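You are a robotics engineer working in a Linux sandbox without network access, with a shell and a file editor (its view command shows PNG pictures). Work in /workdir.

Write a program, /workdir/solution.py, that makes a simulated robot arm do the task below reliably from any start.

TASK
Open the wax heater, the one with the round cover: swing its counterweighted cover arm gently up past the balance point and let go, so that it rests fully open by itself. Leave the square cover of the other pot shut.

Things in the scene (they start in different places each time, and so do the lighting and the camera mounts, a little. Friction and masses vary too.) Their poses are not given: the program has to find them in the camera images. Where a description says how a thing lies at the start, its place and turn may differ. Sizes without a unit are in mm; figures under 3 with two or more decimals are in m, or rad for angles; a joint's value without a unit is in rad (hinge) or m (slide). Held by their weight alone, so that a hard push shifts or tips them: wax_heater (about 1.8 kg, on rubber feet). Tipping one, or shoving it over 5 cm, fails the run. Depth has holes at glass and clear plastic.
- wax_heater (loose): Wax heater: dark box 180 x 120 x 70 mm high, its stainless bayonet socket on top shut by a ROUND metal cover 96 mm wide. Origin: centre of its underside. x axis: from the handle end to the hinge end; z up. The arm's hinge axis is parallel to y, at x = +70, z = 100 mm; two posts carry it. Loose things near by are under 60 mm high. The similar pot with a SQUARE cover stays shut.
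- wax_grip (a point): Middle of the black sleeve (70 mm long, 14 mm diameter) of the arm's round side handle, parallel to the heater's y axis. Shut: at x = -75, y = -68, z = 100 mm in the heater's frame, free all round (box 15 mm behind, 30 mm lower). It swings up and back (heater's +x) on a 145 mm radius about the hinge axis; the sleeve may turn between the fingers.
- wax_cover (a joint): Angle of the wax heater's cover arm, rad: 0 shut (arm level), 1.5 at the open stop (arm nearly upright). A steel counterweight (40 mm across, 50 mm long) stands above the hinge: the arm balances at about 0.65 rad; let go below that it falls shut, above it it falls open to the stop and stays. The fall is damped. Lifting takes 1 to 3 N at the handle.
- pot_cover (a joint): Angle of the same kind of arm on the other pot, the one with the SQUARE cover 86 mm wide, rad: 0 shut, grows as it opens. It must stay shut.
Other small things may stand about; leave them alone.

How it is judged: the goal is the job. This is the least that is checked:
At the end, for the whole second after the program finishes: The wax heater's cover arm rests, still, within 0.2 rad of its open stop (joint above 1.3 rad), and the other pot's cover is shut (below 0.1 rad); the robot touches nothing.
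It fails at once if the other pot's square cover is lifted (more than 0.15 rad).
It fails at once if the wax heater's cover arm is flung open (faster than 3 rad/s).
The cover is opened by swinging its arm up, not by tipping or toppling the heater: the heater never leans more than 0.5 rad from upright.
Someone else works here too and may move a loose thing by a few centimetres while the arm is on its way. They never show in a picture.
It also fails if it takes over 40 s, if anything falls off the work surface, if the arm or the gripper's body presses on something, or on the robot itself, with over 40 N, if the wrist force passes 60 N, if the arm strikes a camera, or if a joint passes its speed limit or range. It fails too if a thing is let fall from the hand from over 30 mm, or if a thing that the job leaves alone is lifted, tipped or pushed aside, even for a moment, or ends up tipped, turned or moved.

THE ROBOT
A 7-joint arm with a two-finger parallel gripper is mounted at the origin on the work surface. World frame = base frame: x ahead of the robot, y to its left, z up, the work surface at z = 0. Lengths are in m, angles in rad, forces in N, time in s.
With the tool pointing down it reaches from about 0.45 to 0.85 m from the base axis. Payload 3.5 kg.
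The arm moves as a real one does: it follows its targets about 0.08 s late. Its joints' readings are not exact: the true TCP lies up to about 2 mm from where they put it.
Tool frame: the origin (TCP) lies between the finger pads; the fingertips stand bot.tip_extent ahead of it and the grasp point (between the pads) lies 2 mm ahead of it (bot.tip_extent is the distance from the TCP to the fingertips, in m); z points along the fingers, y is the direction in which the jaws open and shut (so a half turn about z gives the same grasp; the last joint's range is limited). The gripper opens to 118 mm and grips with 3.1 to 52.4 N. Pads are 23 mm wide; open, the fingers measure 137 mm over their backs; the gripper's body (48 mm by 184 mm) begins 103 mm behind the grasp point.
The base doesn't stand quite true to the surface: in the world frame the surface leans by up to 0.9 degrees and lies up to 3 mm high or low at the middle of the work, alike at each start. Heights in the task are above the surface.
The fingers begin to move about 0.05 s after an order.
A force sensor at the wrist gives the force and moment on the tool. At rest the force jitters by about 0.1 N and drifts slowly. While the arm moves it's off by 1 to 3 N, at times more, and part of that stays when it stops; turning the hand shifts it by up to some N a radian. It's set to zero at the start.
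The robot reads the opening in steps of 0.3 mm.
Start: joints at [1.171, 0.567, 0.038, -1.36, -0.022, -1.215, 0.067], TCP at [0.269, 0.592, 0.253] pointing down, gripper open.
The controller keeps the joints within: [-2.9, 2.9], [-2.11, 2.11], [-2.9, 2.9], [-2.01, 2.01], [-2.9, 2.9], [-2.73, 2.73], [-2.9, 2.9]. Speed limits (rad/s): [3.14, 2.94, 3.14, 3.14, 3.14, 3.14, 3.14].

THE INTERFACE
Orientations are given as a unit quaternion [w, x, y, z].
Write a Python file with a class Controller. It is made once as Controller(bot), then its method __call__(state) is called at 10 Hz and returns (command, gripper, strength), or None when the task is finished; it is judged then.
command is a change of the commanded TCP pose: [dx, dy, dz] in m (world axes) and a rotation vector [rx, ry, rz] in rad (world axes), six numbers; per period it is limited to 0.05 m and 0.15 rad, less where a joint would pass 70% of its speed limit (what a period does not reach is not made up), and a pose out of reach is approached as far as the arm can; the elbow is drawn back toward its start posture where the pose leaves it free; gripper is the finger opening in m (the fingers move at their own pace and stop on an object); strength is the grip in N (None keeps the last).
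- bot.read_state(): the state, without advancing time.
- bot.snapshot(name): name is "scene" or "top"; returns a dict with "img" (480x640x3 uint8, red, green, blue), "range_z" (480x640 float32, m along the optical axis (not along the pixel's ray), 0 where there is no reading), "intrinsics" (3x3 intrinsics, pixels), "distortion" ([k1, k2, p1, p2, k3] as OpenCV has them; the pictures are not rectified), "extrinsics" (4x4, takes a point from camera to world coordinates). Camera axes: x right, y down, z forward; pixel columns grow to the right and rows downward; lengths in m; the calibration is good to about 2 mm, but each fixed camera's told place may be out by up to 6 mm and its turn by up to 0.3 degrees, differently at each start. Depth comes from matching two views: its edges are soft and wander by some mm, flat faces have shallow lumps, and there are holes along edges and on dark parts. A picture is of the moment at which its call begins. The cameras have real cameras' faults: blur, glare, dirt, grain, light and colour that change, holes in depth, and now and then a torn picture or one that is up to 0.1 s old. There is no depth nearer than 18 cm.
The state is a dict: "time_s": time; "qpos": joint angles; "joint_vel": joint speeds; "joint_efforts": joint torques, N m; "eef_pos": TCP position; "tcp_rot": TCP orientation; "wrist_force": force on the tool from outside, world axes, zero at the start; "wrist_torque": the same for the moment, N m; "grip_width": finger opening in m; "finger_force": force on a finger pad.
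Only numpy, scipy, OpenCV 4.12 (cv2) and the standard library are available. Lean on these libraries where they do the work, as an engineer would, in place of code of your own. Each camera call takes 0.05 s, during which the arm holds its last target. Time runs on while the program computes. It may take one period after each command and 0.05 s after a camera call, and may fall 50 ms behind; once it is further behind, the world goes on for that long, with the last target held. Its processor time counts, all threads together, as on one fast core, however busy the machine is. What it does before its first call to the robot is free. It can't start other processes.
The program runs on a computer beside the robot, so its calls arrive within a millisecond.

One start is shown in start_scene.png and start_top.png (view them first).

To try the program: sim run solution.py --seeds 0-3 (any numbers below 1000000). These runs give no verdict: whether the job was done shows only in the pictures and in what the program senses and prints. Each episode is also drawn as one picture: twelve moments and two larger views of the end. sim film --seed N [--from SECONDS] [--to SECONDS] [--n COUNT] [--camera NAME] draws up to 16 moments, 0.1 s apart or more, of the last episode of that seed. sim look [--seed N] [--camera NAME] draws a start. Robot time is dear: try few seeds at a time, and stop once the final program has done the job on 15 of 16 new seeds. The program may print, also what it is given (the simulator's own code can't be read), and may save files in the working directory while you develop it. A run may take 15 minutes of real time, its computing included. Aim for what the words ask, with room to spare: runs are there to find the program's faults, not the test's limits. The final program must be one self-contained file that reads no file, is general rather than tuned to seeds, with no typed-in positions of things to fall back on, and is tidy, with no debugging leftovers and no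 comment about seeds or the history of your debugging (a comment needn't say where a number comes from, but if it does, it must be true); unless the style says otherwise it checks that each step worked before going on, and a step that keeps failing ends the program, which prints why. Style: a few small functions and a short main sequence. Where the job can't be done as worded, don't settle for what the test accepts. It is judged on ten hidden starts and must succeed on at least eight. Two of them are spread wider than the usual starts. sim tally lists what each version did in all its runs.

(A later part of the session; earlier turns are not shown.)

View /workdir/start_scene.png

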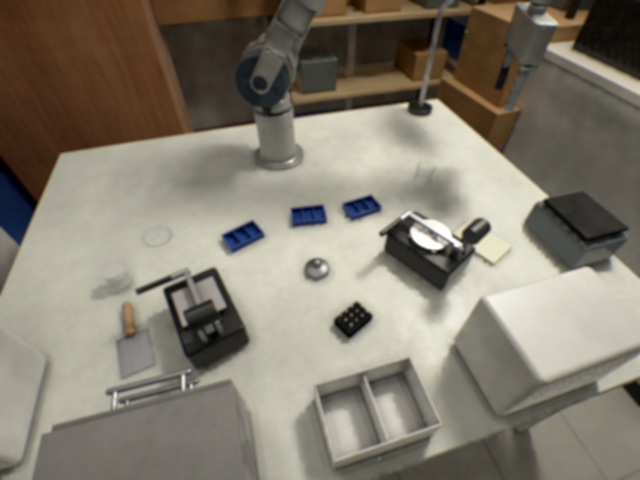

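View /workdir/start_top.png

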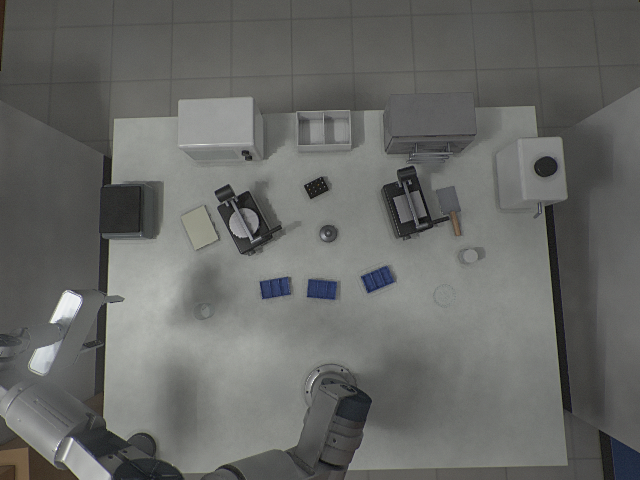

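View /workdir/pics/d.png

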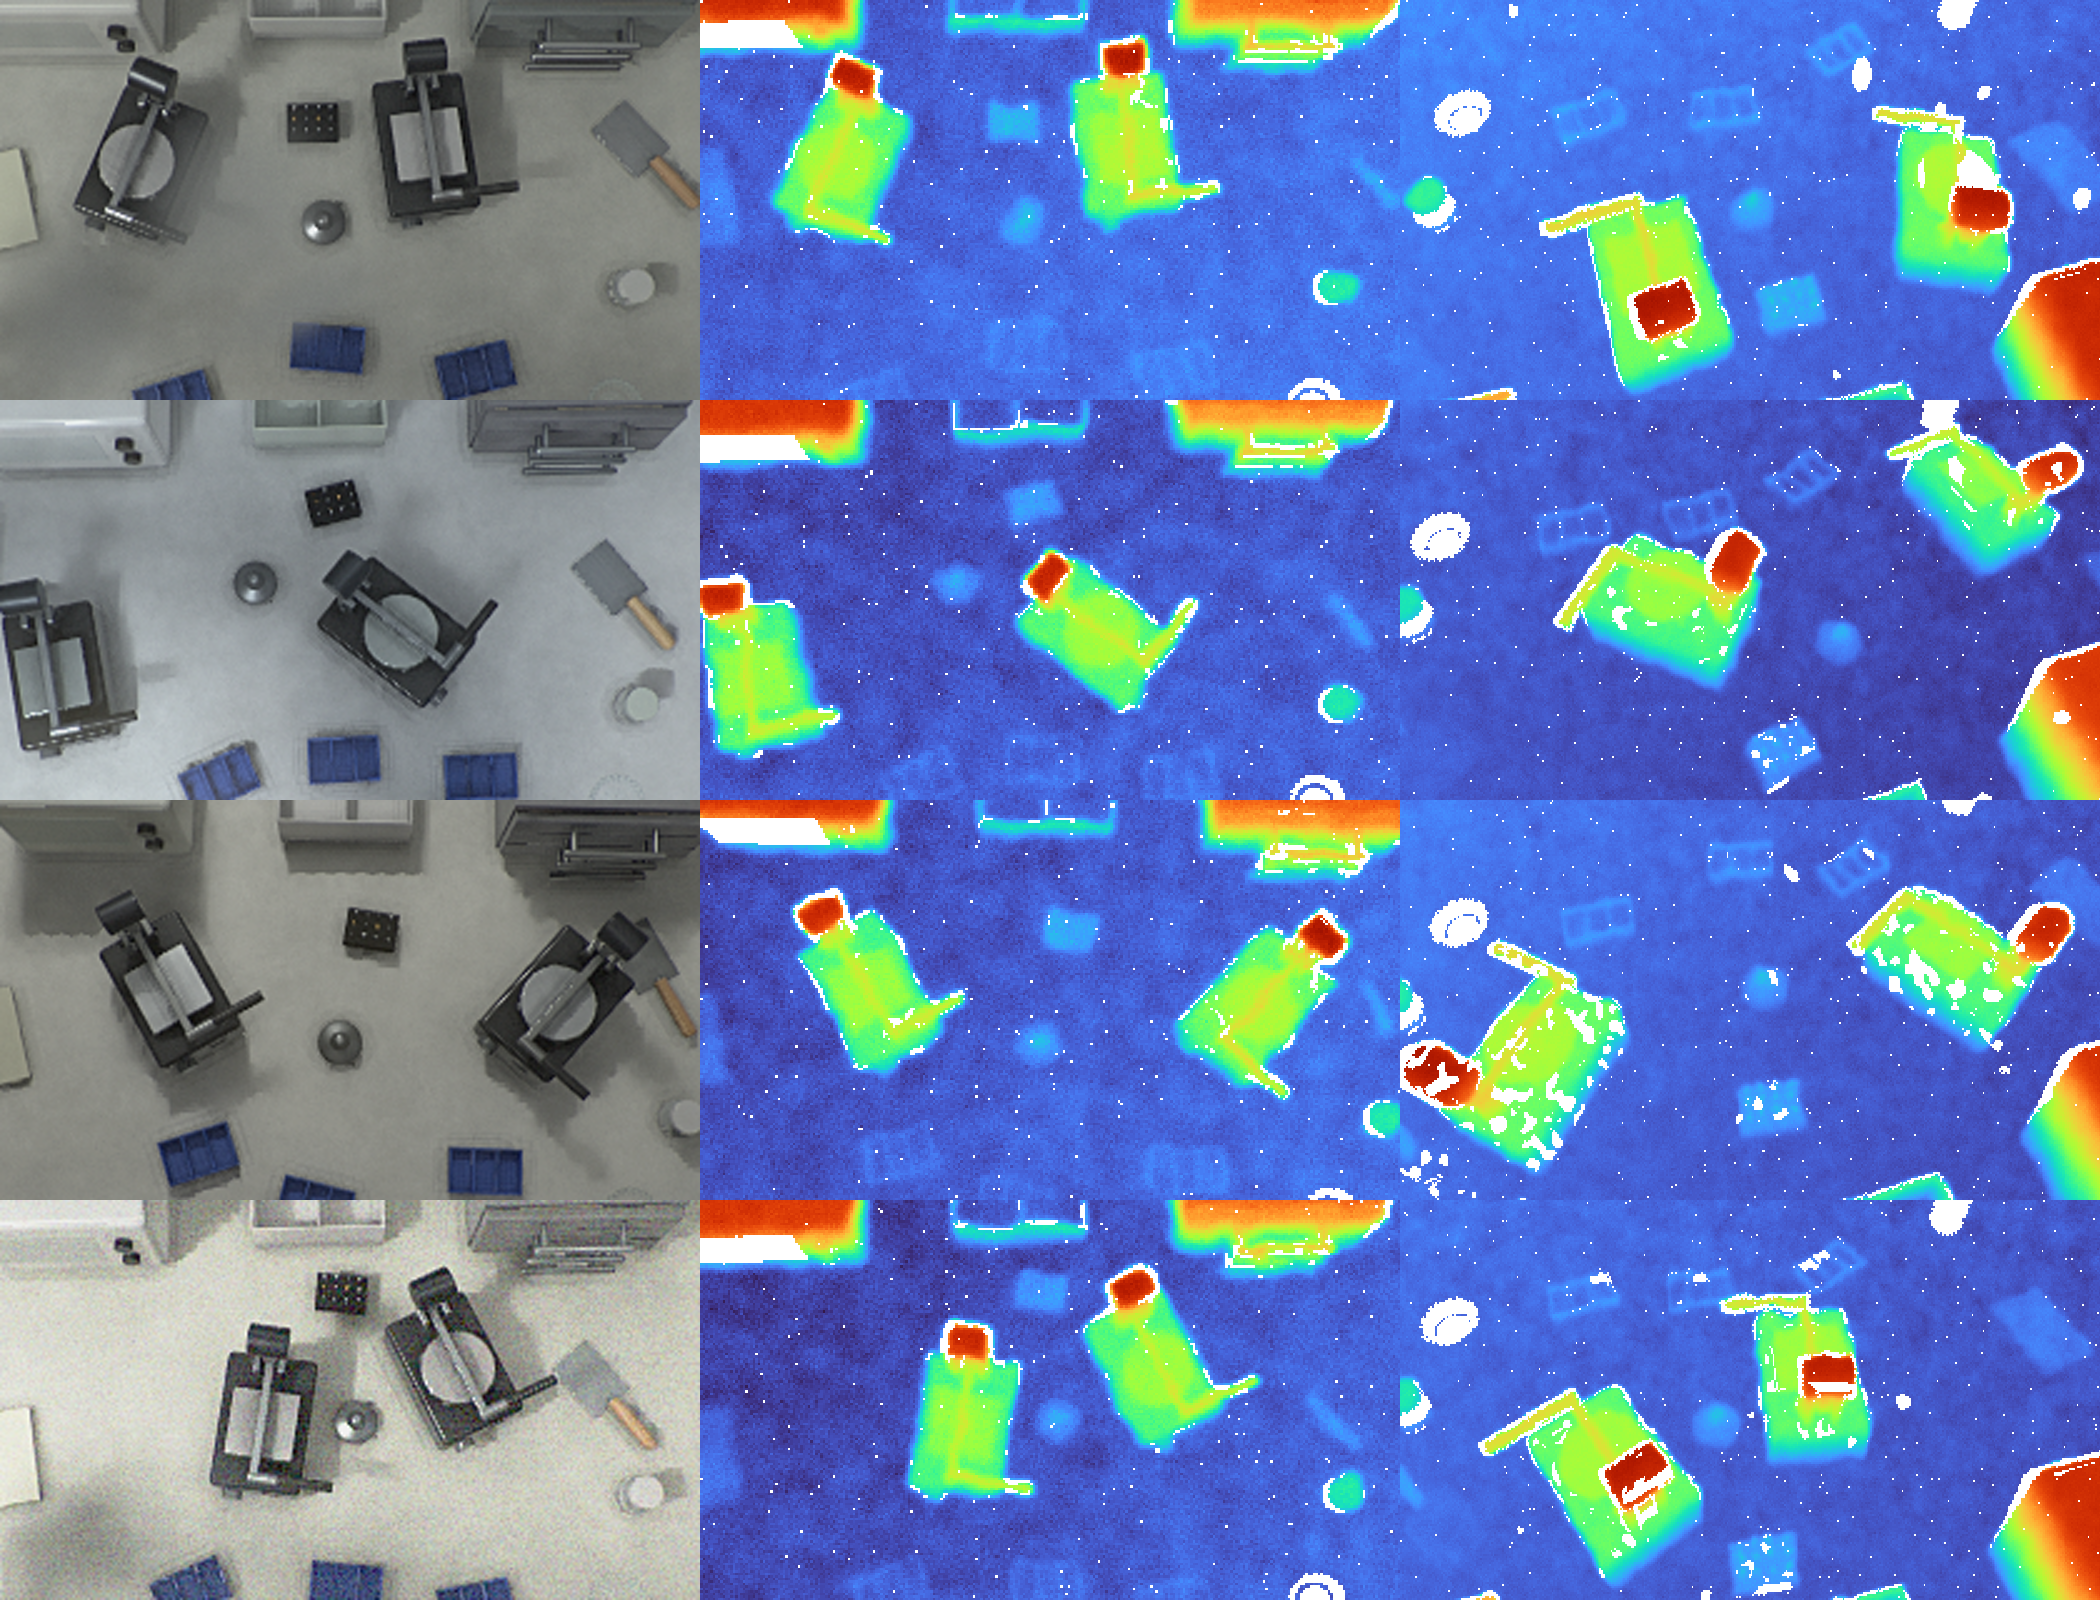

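```bash
cd /workdir; cat > m.py <<'E'
import pickle,cv2,numpy as np
from scipy import ndimage as ni
def cloud(s):
    v,u=np.mgrid[:480,:640]
    r=cv2.undistortPoints(np.stack([u,v],-1).reshape(-1,1,2).astype(np.float32),s['intrinsics'],s['distortion']).reshape(480,640,2)
    p=np.dstack([r,np.ones((480,640))])*s['range_z'][...,None]
    return (p@s['extrinsics'][:3,:3].T+s['extrinsics'][:3,3])[s['range_z']>0]
allp={'top':[],'scene':[]}
for i in range(12):
    d=pickle.load(open(f'data/s{i}.pkl','rb'))
    PP={}
    for n in('top','scene'):
        P=np.vstack([cloud(k[n]) for k in d]);P=P[(P[:,0]>.25)&(P[:,0]<.85)&(abs(P[:,1])<.5)]
        A=np.c_[P[:,:2]-[.6,0],np.ones(len(P))];c=np.zeros(3)
        for t in(.025,.012,.006,.005):
            m=abs(P[:,2]-A@c)<t;c=np.linalg.lstsq(A[m],P[m,2],rcond=None)[0]
        print(i,n,np.round(c*1000,1),end=' ')
        P[:,2]-=A@c;PP[n]=P
    P=PP['top'];Q=P[P[:,2]>.06];g=np.zeros((150,250),np.uint8);ij=((Q[:,:2]-[.25,-.5])/.004).astype(int);g[ij[:,0],ij[:,1]]=1
    L,k=ni.label(ni.binary_closing(g));l=L[ij[:,0],ij[:,1]]
    for j in range(1,k+1):
        q=Q[l==j]
        if not 1200<(L==j).sum()<1900:continue
        cw=q[q[:,2]>.15,:2].mean(0);b=ni.binary_opening(L==j,iterations=4)
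        xy=np.argwhere(b)*.004+[.252,-.498];r=cv2.minAreaRect(xy.astype(np.float32));o=np.array(r[0]);a=np.radians(r[2]+(90 if r[1][0]<r[1][1] else 0))
        if (cw-o)@[np.cos(a),np.sin(a)]<0:a+=np.pi
        print(np.round(o,3),round((np.degrees(a)+180)%360-180),end=' ')
        R=np.array([[np.cos(a),-np.sin(a)],[np.sin(a),np.cos(a)]])
        for n in PP:
            z=PP[n].copy();z[:,:2]=(z[:,:2]-o)@R;allp[n].append(z[(abs(z[:,:2])<.14).all(1)&(z[:,2]>.01)])
    print()
rows=[]
for n in allp:
    P=np.vstack(allp[n]);row=[]
    for a,b,m in((0,1,P[:,2]>.093),(0,1,(P[:,2]>.077)&(P[:,2]<.09)),(0,2,P[:,2]>0),(1,2,P[:,2]>0)):
        H=np.histogram2d(P[m,b],P[m,a],140,[[-.14,.14] if b==1 else[-.04,.24],[-.14,.14]])[0][::-1]
        im=cv2.applyColorMap((np.sqrt(H/H.max())*255).astype(np.uint8),cv2.COLORMAP_INFERNO);im=cv2.resize(im,(560,560),interpolation=0)
        im[::40]=90;im[:,::40]=90;im[:,280]=200;im[280]=200;row.append(im)
    rows.append(np.hstack(row))
cv2.imwrite('pics/d.png',np.vstack(rows))
E
python3 m.py
```

View /workdir/pics/d.png

```text
0 top [-8.8 -9.6  6.6] 0 scene [-12.3  -7.9   7.6] [0.629 0.221] -24 [ 0.648 -0.135] 10 [ 0.796 -0.346] 90 
1 top [-10.8  -6.5   0.8] 1 scene [-7.7 -8.7 -1.6] [0.48 0.36] 20 [ 0.527 -0.076] 48 [ 0.79  -0.334] 90 [0.798 0.342] -90 
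2 top [ -7.2 -10.6   7.8] 2 scene [-8.7 -6.   2.5] [0.477 0.276] 7 [ 0.548 -0.08 ] -9 [ 0.796 -0.346] 90 
3 top [-10.1 -14.6   0.7] 3 scene [ -7.6 -13.5  -0.2] [0.475 0.129] 4 [ 0.539 -0.212] 19 [ 0.794 -0.348] 90 [0.804 0.332] -90 
4 top [-11.1 -11.7  -7.8] 4 scene [-10.7 -10.9   6.5] [ 0.58  -0.213] -11 [0.642 0.14 ] 0 [ 0.79 -0.35] 90 [0.802 0.33 ] -90 
5 top [ -9.4 -11.   -0.5] 5 scene [-10.5 -12.9   0.8] [ 0.561 -0.123] -11 [0.654 0.099] -27 [ 0.794 -0.348] 90 [0.8   0.336] -90 
6 top [ -8.3 -16.1   0.9] 6 scene [ -6.1 -11.9  -0.3] [0.528 0.168] 16 [ 0.543 -0.206] -6 [ 0.792 -0.348] -90 [0.802 0.336] -90 
7 top [ -6.7 -12.5   2.7] 7 scene [-11.5 -10.6   3.1] [ 0.575 -0.287] -40 [0.581 0.226] 33 [ 0.794 -0.346] 90 [0.8   0.334] -90 
8 top [ -9.7 -11.    5.7] 8 scene [ -5.5 -15.5  -2.4] [0.527 0.214] 20 [ 0.603 -0.188] -17 [ 0.794 -0.346] 90 [0.802 0.332] -90 
9 top [ -8.4 -12.1  -0.2] 9 scene [-6.2 -7.5  3.3] [0.558 0.078] -7 [ 0.626 -0.162] 27 [ 0.794 -0.344] 90 
10 top [-10.6  -7.6  -9.1] 10 scene [-4.7 -9.6  3.6] [ 0.496 -0.32 ] -8 [0.573 0.198] -16 [ 0.794 -0.346] 90 [0.806 0.338] -90 
11 top [-11.8 -12.1  -3.4] 11 scene [-10.9 -12.5   4.7] [ 0.542 -0.232] -6 [0.607 0.104] -30 [ 0.79  -0.348] 90 [0.798 0.336] -90
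```

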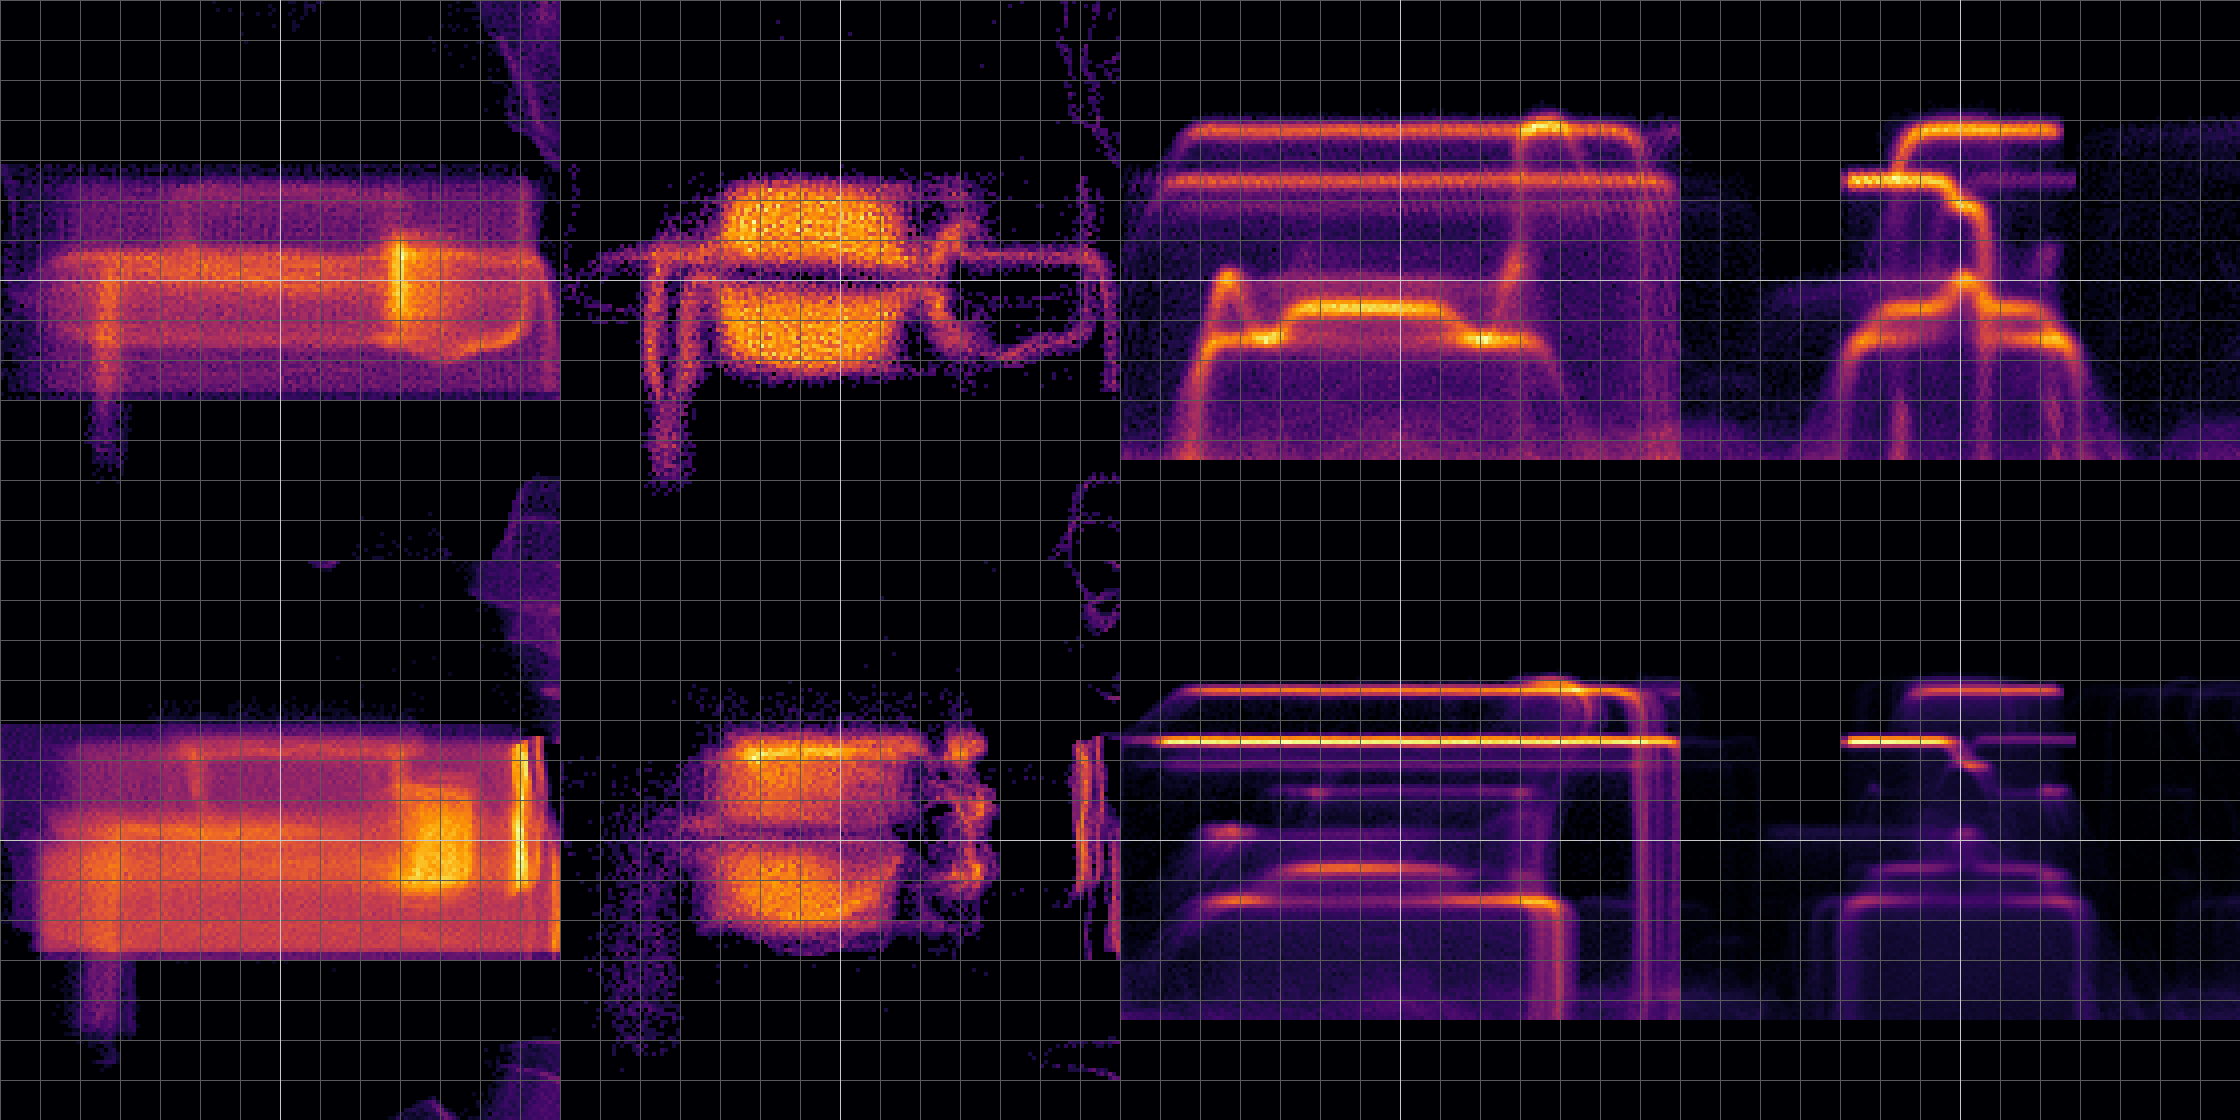

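```bash
cd /workdir; cat > perc.py <<'E'
import cv2
import numpy as np
from scipy.optimize import least_squares
from scipy.spatial.transform import Rotation

# The pots, in their own frame (m).
HINGE = np.array([0.070, 0.0, 0.100])
ARM_RADIUS = 0.145
COVER = np.array([-0.005, 0.0, 0.086])      # middle of the cover's top face
WEIGHT = np.array([0.084, 0.0, 0.162])      # middle of the counterweight, cover shut

# The part of the work surface that is searched, and the cell size of its height map (m).
AREA_LOW, AREA_HIGH, CELL = np.array([0.20, -0.65]), np.array([0.95, 0.65]), 0.005


class Failure(Exception):
    """A step did not work; the message says why."""


def frame(rotation, origin):
    pose = np.eye(4)
    pose[:3, :3], pose[:3, 3] = rotation.as_matrix(), origin
    return pose


def planar(x, y, yaw):
    return frame(Rotation.from_euler("z", yaw), [x, y, 0.0])


def to_world(pose, points):
    return points @ pose[:3, :3].T + pose[:3, 3]


def to_local(pose, points):
    return (points - pose[:3, 3]) @ pose[:3, :3]


def point_cloud(shots):
    """World points over the work area, from one camera's per-pixel median depth."""
    shot = shots[0]
    depth = np.median([s["range_z"] for s in shots], axis=0)
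    rows, cols = np.nonzero(depth)
    pixels = np.float32(np.c_[cols, rows])[:, None]
    rays = cv2.undistortPoints(pixels, shot["intrinsics"], shot["distortion"])[:, 0]
    points = to_world(shot["extrinsics"], np.c_[rays, np.ones(len(rays))] * depth[rows, cols, None])
    return points[np.all((points[:, :2] > AREA_LOW) & (points[:, :2] < AREA_HIGH), axis=1)]


def surface_frame(points):
    """Frame whose xy plane is the work surface."""
    points = points[::7]
    terms, plane = np.c_[points[:, :2], np.ones(len(points))], np.zeros(3)
    for band in (0.030, 0.015, 0.008, 0.005):
        near = np.abs(points[:, 2] - terms @ plane) < band
        plane = np.linalg.lstsq(terms[near], points[near, 2], rcond=None)[0]
    return frame(Rotation.from_rotvec([plane[1], -plane[0], 0.0]), [0.0, 0.0, plane[2]])


def box_distance(points, centre, half):
    excess = np.abs(points - centre) - half
    return np.linalg.norm(np.maximum(excess, 0), axis=-1) + np.minimum(excess.max(axis=-1), 0)


def rod_distance(points, centre, radius, half_length, axis):
    offset = points - centre
    radial = np.linalg.norm(np.delete(offset, axis, axis=-1), axis=-1)
    return box_distance(np.stack([radial, offset[..., axis]], -1), 0.0, [radius, half_length])


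def pot_distance(points):
    """Signed distance to a shut pot: box, cover, arm, handle, counterweight."""
    return np.min([box_distance(points, [0, 0, 0.035], [0.090, 0.060, 0.035]),
                   rod_distance(points, COVER - [0, 0, 0.008], 0.048, 0.008, 2),
                   box_distance(points, [0, 0, 0.100], [0.075, 0.007, 0.005]),
                   rod_distance(points, [-0.075, -0.050, 0.100], 0.007, 0.053, 1),
                   rod_distance(points, WEIGHT, 0.020, 0.025, 1)], axis=0)


def pot_template(half=26):
    """Height map of a shut pot, and the mask of its cells with a rim of bare surface."""
    side, levels = np.arange(-half, half + 1) * CELL, np.arange(0, 0.19, 0.004)
    grid = np.stack(np.meshgrid(side, side, levels, indexing="ij"), -1)
    heights = np.float32(np.max((pot_distance(grid) < 0.001) * levels, axis=2))
    return heights, cv2.dilate(np.float32(heights > 0), np.ones((7, 7)))


def search_pots(points, template):
    """Rough (x, y, yaw) of the two places where the height map is most like a pot."""
    heights = np.zeros(np.ceil((AREA_HIGH - AREA_LOW) / CELL).astype(int) + 1, np.float32)
    cells = np.clip(np.round((points[:, :2] - AREA_LOW) / CELL).astype(int), 0, np.array(heights.shape) - 1)
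    np.maximum.at(heights, tuple(cells.T), np.float32(points[:, 2]))
    heights = cv2.morphologyEx(heights, cv2.MORPH_CLOSE, np.ones((3, 3)))
    size = len(template[0])
    half, yaws, costs = size // 2, np.arange(-180, 180, 6), []
    for yaw in yaws:
        turn = cv2.getRotationMatrix2D((half, half), float(yaw), 1.0)
        shape, mask = (cv2.warpAffine(layer, turn, (size, size)) for layer in template)
        costs.append(cv2.matchTemplate(heights, shape, cv2.TM_SQDIFF, mask=mask))
    costs, found = np.array(costs), []
    for _ in range(2):
        k, i, j = np.unravel_index(costs.argmin(), costs.shape)
        found.append([*(AREA_LOW + CELL * (np.array([i, j]) + half)), np.radians(yaws[k])])
        print('cost',costs.min(),end=' ')
        costs[:, max(i - 20, 0):i + 20, max(j - 20, 0):j + 20] = np.inf
    print('next',costs.min())
    return found


def fit_pot(points, pose):
    """Slide and turn a pot's pose on the surface until it fits the points.

    Returns the pose and the share of the near points that lie on the pot."""
    for reach, scale in ((0.045, 0.008), (0.012, 0.003)):
        local = to_local(pose, points)
        local = local[(local[:, 2] > 0.060) & np.all(np.abs(local) < [0.17, 0.17, 0.19], axis=1)]
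        local = local[pot_distance(local) < reach]
        fit = least_squares(lambda p: pot_distance(to_local(planar(*p), local)), np.zeros(3),
                            loss="cauchy", f_scale=scale, x_scale=[1, 1, 10], ftol=1e-4)
        pose = pose @ planar(*fit.x)
    return pose, np.mean(np.abs(fit.fun) < 0.004), len(local)


def roundness(shots, pose):
    """How much better the cover's outline matches a circle than a square; > 0 means round."""
    shot = shots[0]
    grey = np.median([cv2.cvtColor(s["img"], cv2.COLOR_RGB2GRAY) for s in shots], axis=0)
    side = np.arange(-32, 33) * 0.002
    x, y = np.meshgrid(side, side, indexing="ij")
    grid = to_world(pose, COVER + np.c_[x.ravel(), y.ravel(), np.zeros(x.size)])
    pixels = cv2.projectPoints(to_local(shot["extrinsics"], grid), np.zeros(3), np.zeros(3),
                               shot["intrinsics"], shot["distortion"])[0]
    view = cv2.remap(np.float32(grey), np.float32(pixels).reshape(*x.shape, 2), None, cv2.INTER_LINEAR)
    inner = np.s_[5:-5, 5:-5]
    beside_arm = np.float32(np.abs(y) > 0.014)[inner]
    circle, square = (cv2.matchTemplate(view, np.float32(shape)[inner], cv2.TM_CCOEFF_NORMED, mask=beside_arm).max()
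                      for shape in (np.hypot(x, y) < 0.048, np.maximum(abs(x), abs(y)) < 0.043))
    return circle - square, view, circle
E
cat > t.py <<'E'
from perc import *
import pickle,time
T=pot_template();allp={'top':[],'scene':[]};views=[]
for i in range(12):
    d=pickle.load(open(f'data/s{i}.pkl','rb'));t=time.process_time()
    sh={n:[k[n] for k in d] for n in allp};C={n:point_cloud(sh[n]) for n in sh};S={n:surface_frame(C[n]) for n in sh}
    t1=time.process_time()
    f=search_pots(to_local(S['top'],C['top']),T);t2=time.process_time();vv=[]
    for p in f:
        ps={}
        for n in sh:
            ps[n],q,k=fit_pot(C[n],S[n]@planar(*p));z=to_local(ps[n],C[n]);allp[n].append(z[(abs(z[:,:2])<.14).all(1)&(z[:,2]>.01)])
            print(' ',i,n,np.round(1000*to_world(ps[n],np.array([-.075,-.068,.1]))),round(np.degrees(np.arctan2(ps[n][1,0],ps[n][0,0])),1),round(q,2),k,end='')
        r,v,c=roundness(sh['top'],ps['top']);print('  round',round(r,2),round(c,2));vv.append(v)
    views.append(np.vstack(vv))
print(t1-t,t2-t1,time.process_time()-t2)
rows=[]
for n in allp:
    P=np.vstack(allp[n]);row=[]
    for a,b,m in((0,1,P[:,2]>.093),(0,1,(P[:,2]>.06)&(P[:,2]<.076)),(0,2,P[:,2]>0),(1,2,P[:,2]>0)):
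        H=np.histogram2d(P[m,b],P[m,a],140,[[-.14,.14] if b==1 else[-.04,.24],[-.14,.14]])[0][::-1]
        im=cv2.applyColorMap((np.sqrt(H/H.max())*255).astype(np.uint8),cv2.COLORMAP_INFERNO);im=cv2.resize(im,(560,560),interpolation=0)
        im[::40]=90;im[:,::40]=90;im[:,280]=200;im[280]=200;row.append(im)
    rows.append(np.hstack(row))
rows.append(cv2.cvtColor(cv2.resize(np.hstack(views).astype(np.uint8),(2240,373)),cv2.COLOR_GRAY2BGR))
cv2.imwrite('pics/d.png',np.vstack(rows))
E
python3 t.py
```

View /workdir/pics/d.png

```text
cost 0.39352012 cost 0.64489913 next 4.286496
  0 top [ 570. -211.  109.] 4.4 0.74 2020  0 scene [ 563. -213.  110.] 6.5 0.88 4406  round -0.19 0.73
  0 top [528. 193. 105.] -20.9 0.78 2030  0 scene [515. 195. 107.] -22.3 0.89 3320  round 0.16 0.88
cost 0.5158314 cost 0.7291269 next 4.579382
  1 top [ 534. -184.  103.] 52.7 0.79 1924  1 scene [ 528. -195.  101.] 49.8 0.91 3933  round 0.19 0.94
  1 top [416. 275. 101.] 12.2 0.73 2049  1 scene [413. 272.  98.] 8.9 0.85 2690  round -0.17 0.66
cost 0.6271762 cost 0.6866958 next 4.302188
  2 top [ 455. -135.  110.] -7.6 0.73 1953  2 scene [ 441. -126.  105.] -11.5 0.83 2955  round -0.19 0.69
  2 top [398. 210. 107.] 3.0 0.76 2077  2 scene [388. 210. 103.] 2.6 0.86 2628  round 0.19 0.88
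cost 0.6192215 cost 0.67265236 next 4.320596
  3 top [ 484. -306.  106.] 19.3 0.79 1950  3 scene [ 472. -296.  105.] 15.2 0.88 3275  round 0.18 0.91
  3 top [395.  62. 102.] 1.9 0.78 2020  3 scene [385.  71. 100.] -0.4 0.84 2476  round -0.19 0.73
cost 0.7309982 cost 0.8027243 next 4.429891
  4 top [554.  86.  92.] -5.0 0.77 1861  4 scene [551.  85. 106.] -3.2 0.91 3880  round 0.19 0.96
  4 top [ 482. -262.   96.] -15.6 0.73 1941  4 scene [ 481. -258.  111.] -13.6 0.87 3993  round -0.19 0.76
cost 0.5555782 cost 0.5706539 next 4.17023
  5 top [ 467. -174.  103.] -10.8 0.77 2078  5 scene [ 463. -173.  105.] -11.8 0.89 3360  round 0.17 0.92
  5 top [553.  82.  99.] -28.6 0.73 1948  5 scene [547.  88. 100.] -31.7 0.86 3496  round -0.2 0.73
cost 0.5557346 cost 0.6257073 next 4.5456014
  6 top [461.  83. 101.] 14.0 0.79 2031  6 scene [456.  90. 100.] 10.7 0.88 3180  round 0.19 0.96
  6 top [ 453. -268.  106.] -6.3 0.78 2014  6 scene [ 450. -260.  104.] -7.7 0.89 3391  round -0.2 0.76
cost 0.5844722 cost 0.78951555 next 4.6458254
  7 top [543. 128. 102.] 30.8 0.73 2038  7 scene [540. 128. 103.] 30.8 0.86 3676  round -0.18 0.74
  7 top [ 467. -285.  107.] -40.3 0.76 1998  7 scene [ 461. -281.  108.] -39.7 0.91 4819  round 0.17 0.89
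cost 0.5750584 cost 0.62112516 next 4.339663
  8 top [ 505. -230.  109.] -17.2 0.74 1934  8 scene [ 507. -228.  102.] -16.1 0.9 4056  round -0.2 0.76
  8 top [464. 131. 105.] 15.3 0.8 1996  8 scene [460. 132.  96.] 14.2 0.89 3077  round 0.17 0.94
cost 0.5071543 cost 0.61568254 next 4.4706764
  9 top [ 577. -266.  103.] 24.9 0.79 1930  9 scene [ 564. -263.  105.] 24.7 0.93 4162  round 0.18 0.91
  9 top [468.  25. 100.] -7.5 0.76 1954  9 scene [451.  30. 104.] -10.6 0.84 2845  round -0.2 0.72
cost 0.70783085 cost 0.77840036 next 4.553329
  10 top [476. 156.  91.] -14.1 0.79 1915  10 scene [473. 170. 103.] -19.0 0.88 2919  round 0.19 0.93
  10 top [ 403. -376.   96.] -8.9 0.75 1993  10 scene [ 403. -368.  108.] -8.7 0.88 3822  round -0.2 0.75
cost 0.4790058 cost 0.7817971 next 4.4727035
  11 top [504.  91.  96.] -30.2 0.79 1924  11 scene [500.  88. 105.] -31.6 0.88 3361  round 0.16 0.92
  11 top [ 460. -293.  102.] -3.1 0.73 1922  11 scene [ 457. -292.  110.] -6.1 0.87 3472  round -0.16 0.75
0.497386977999998 0.44368486700000176 1.6189246179999977
```

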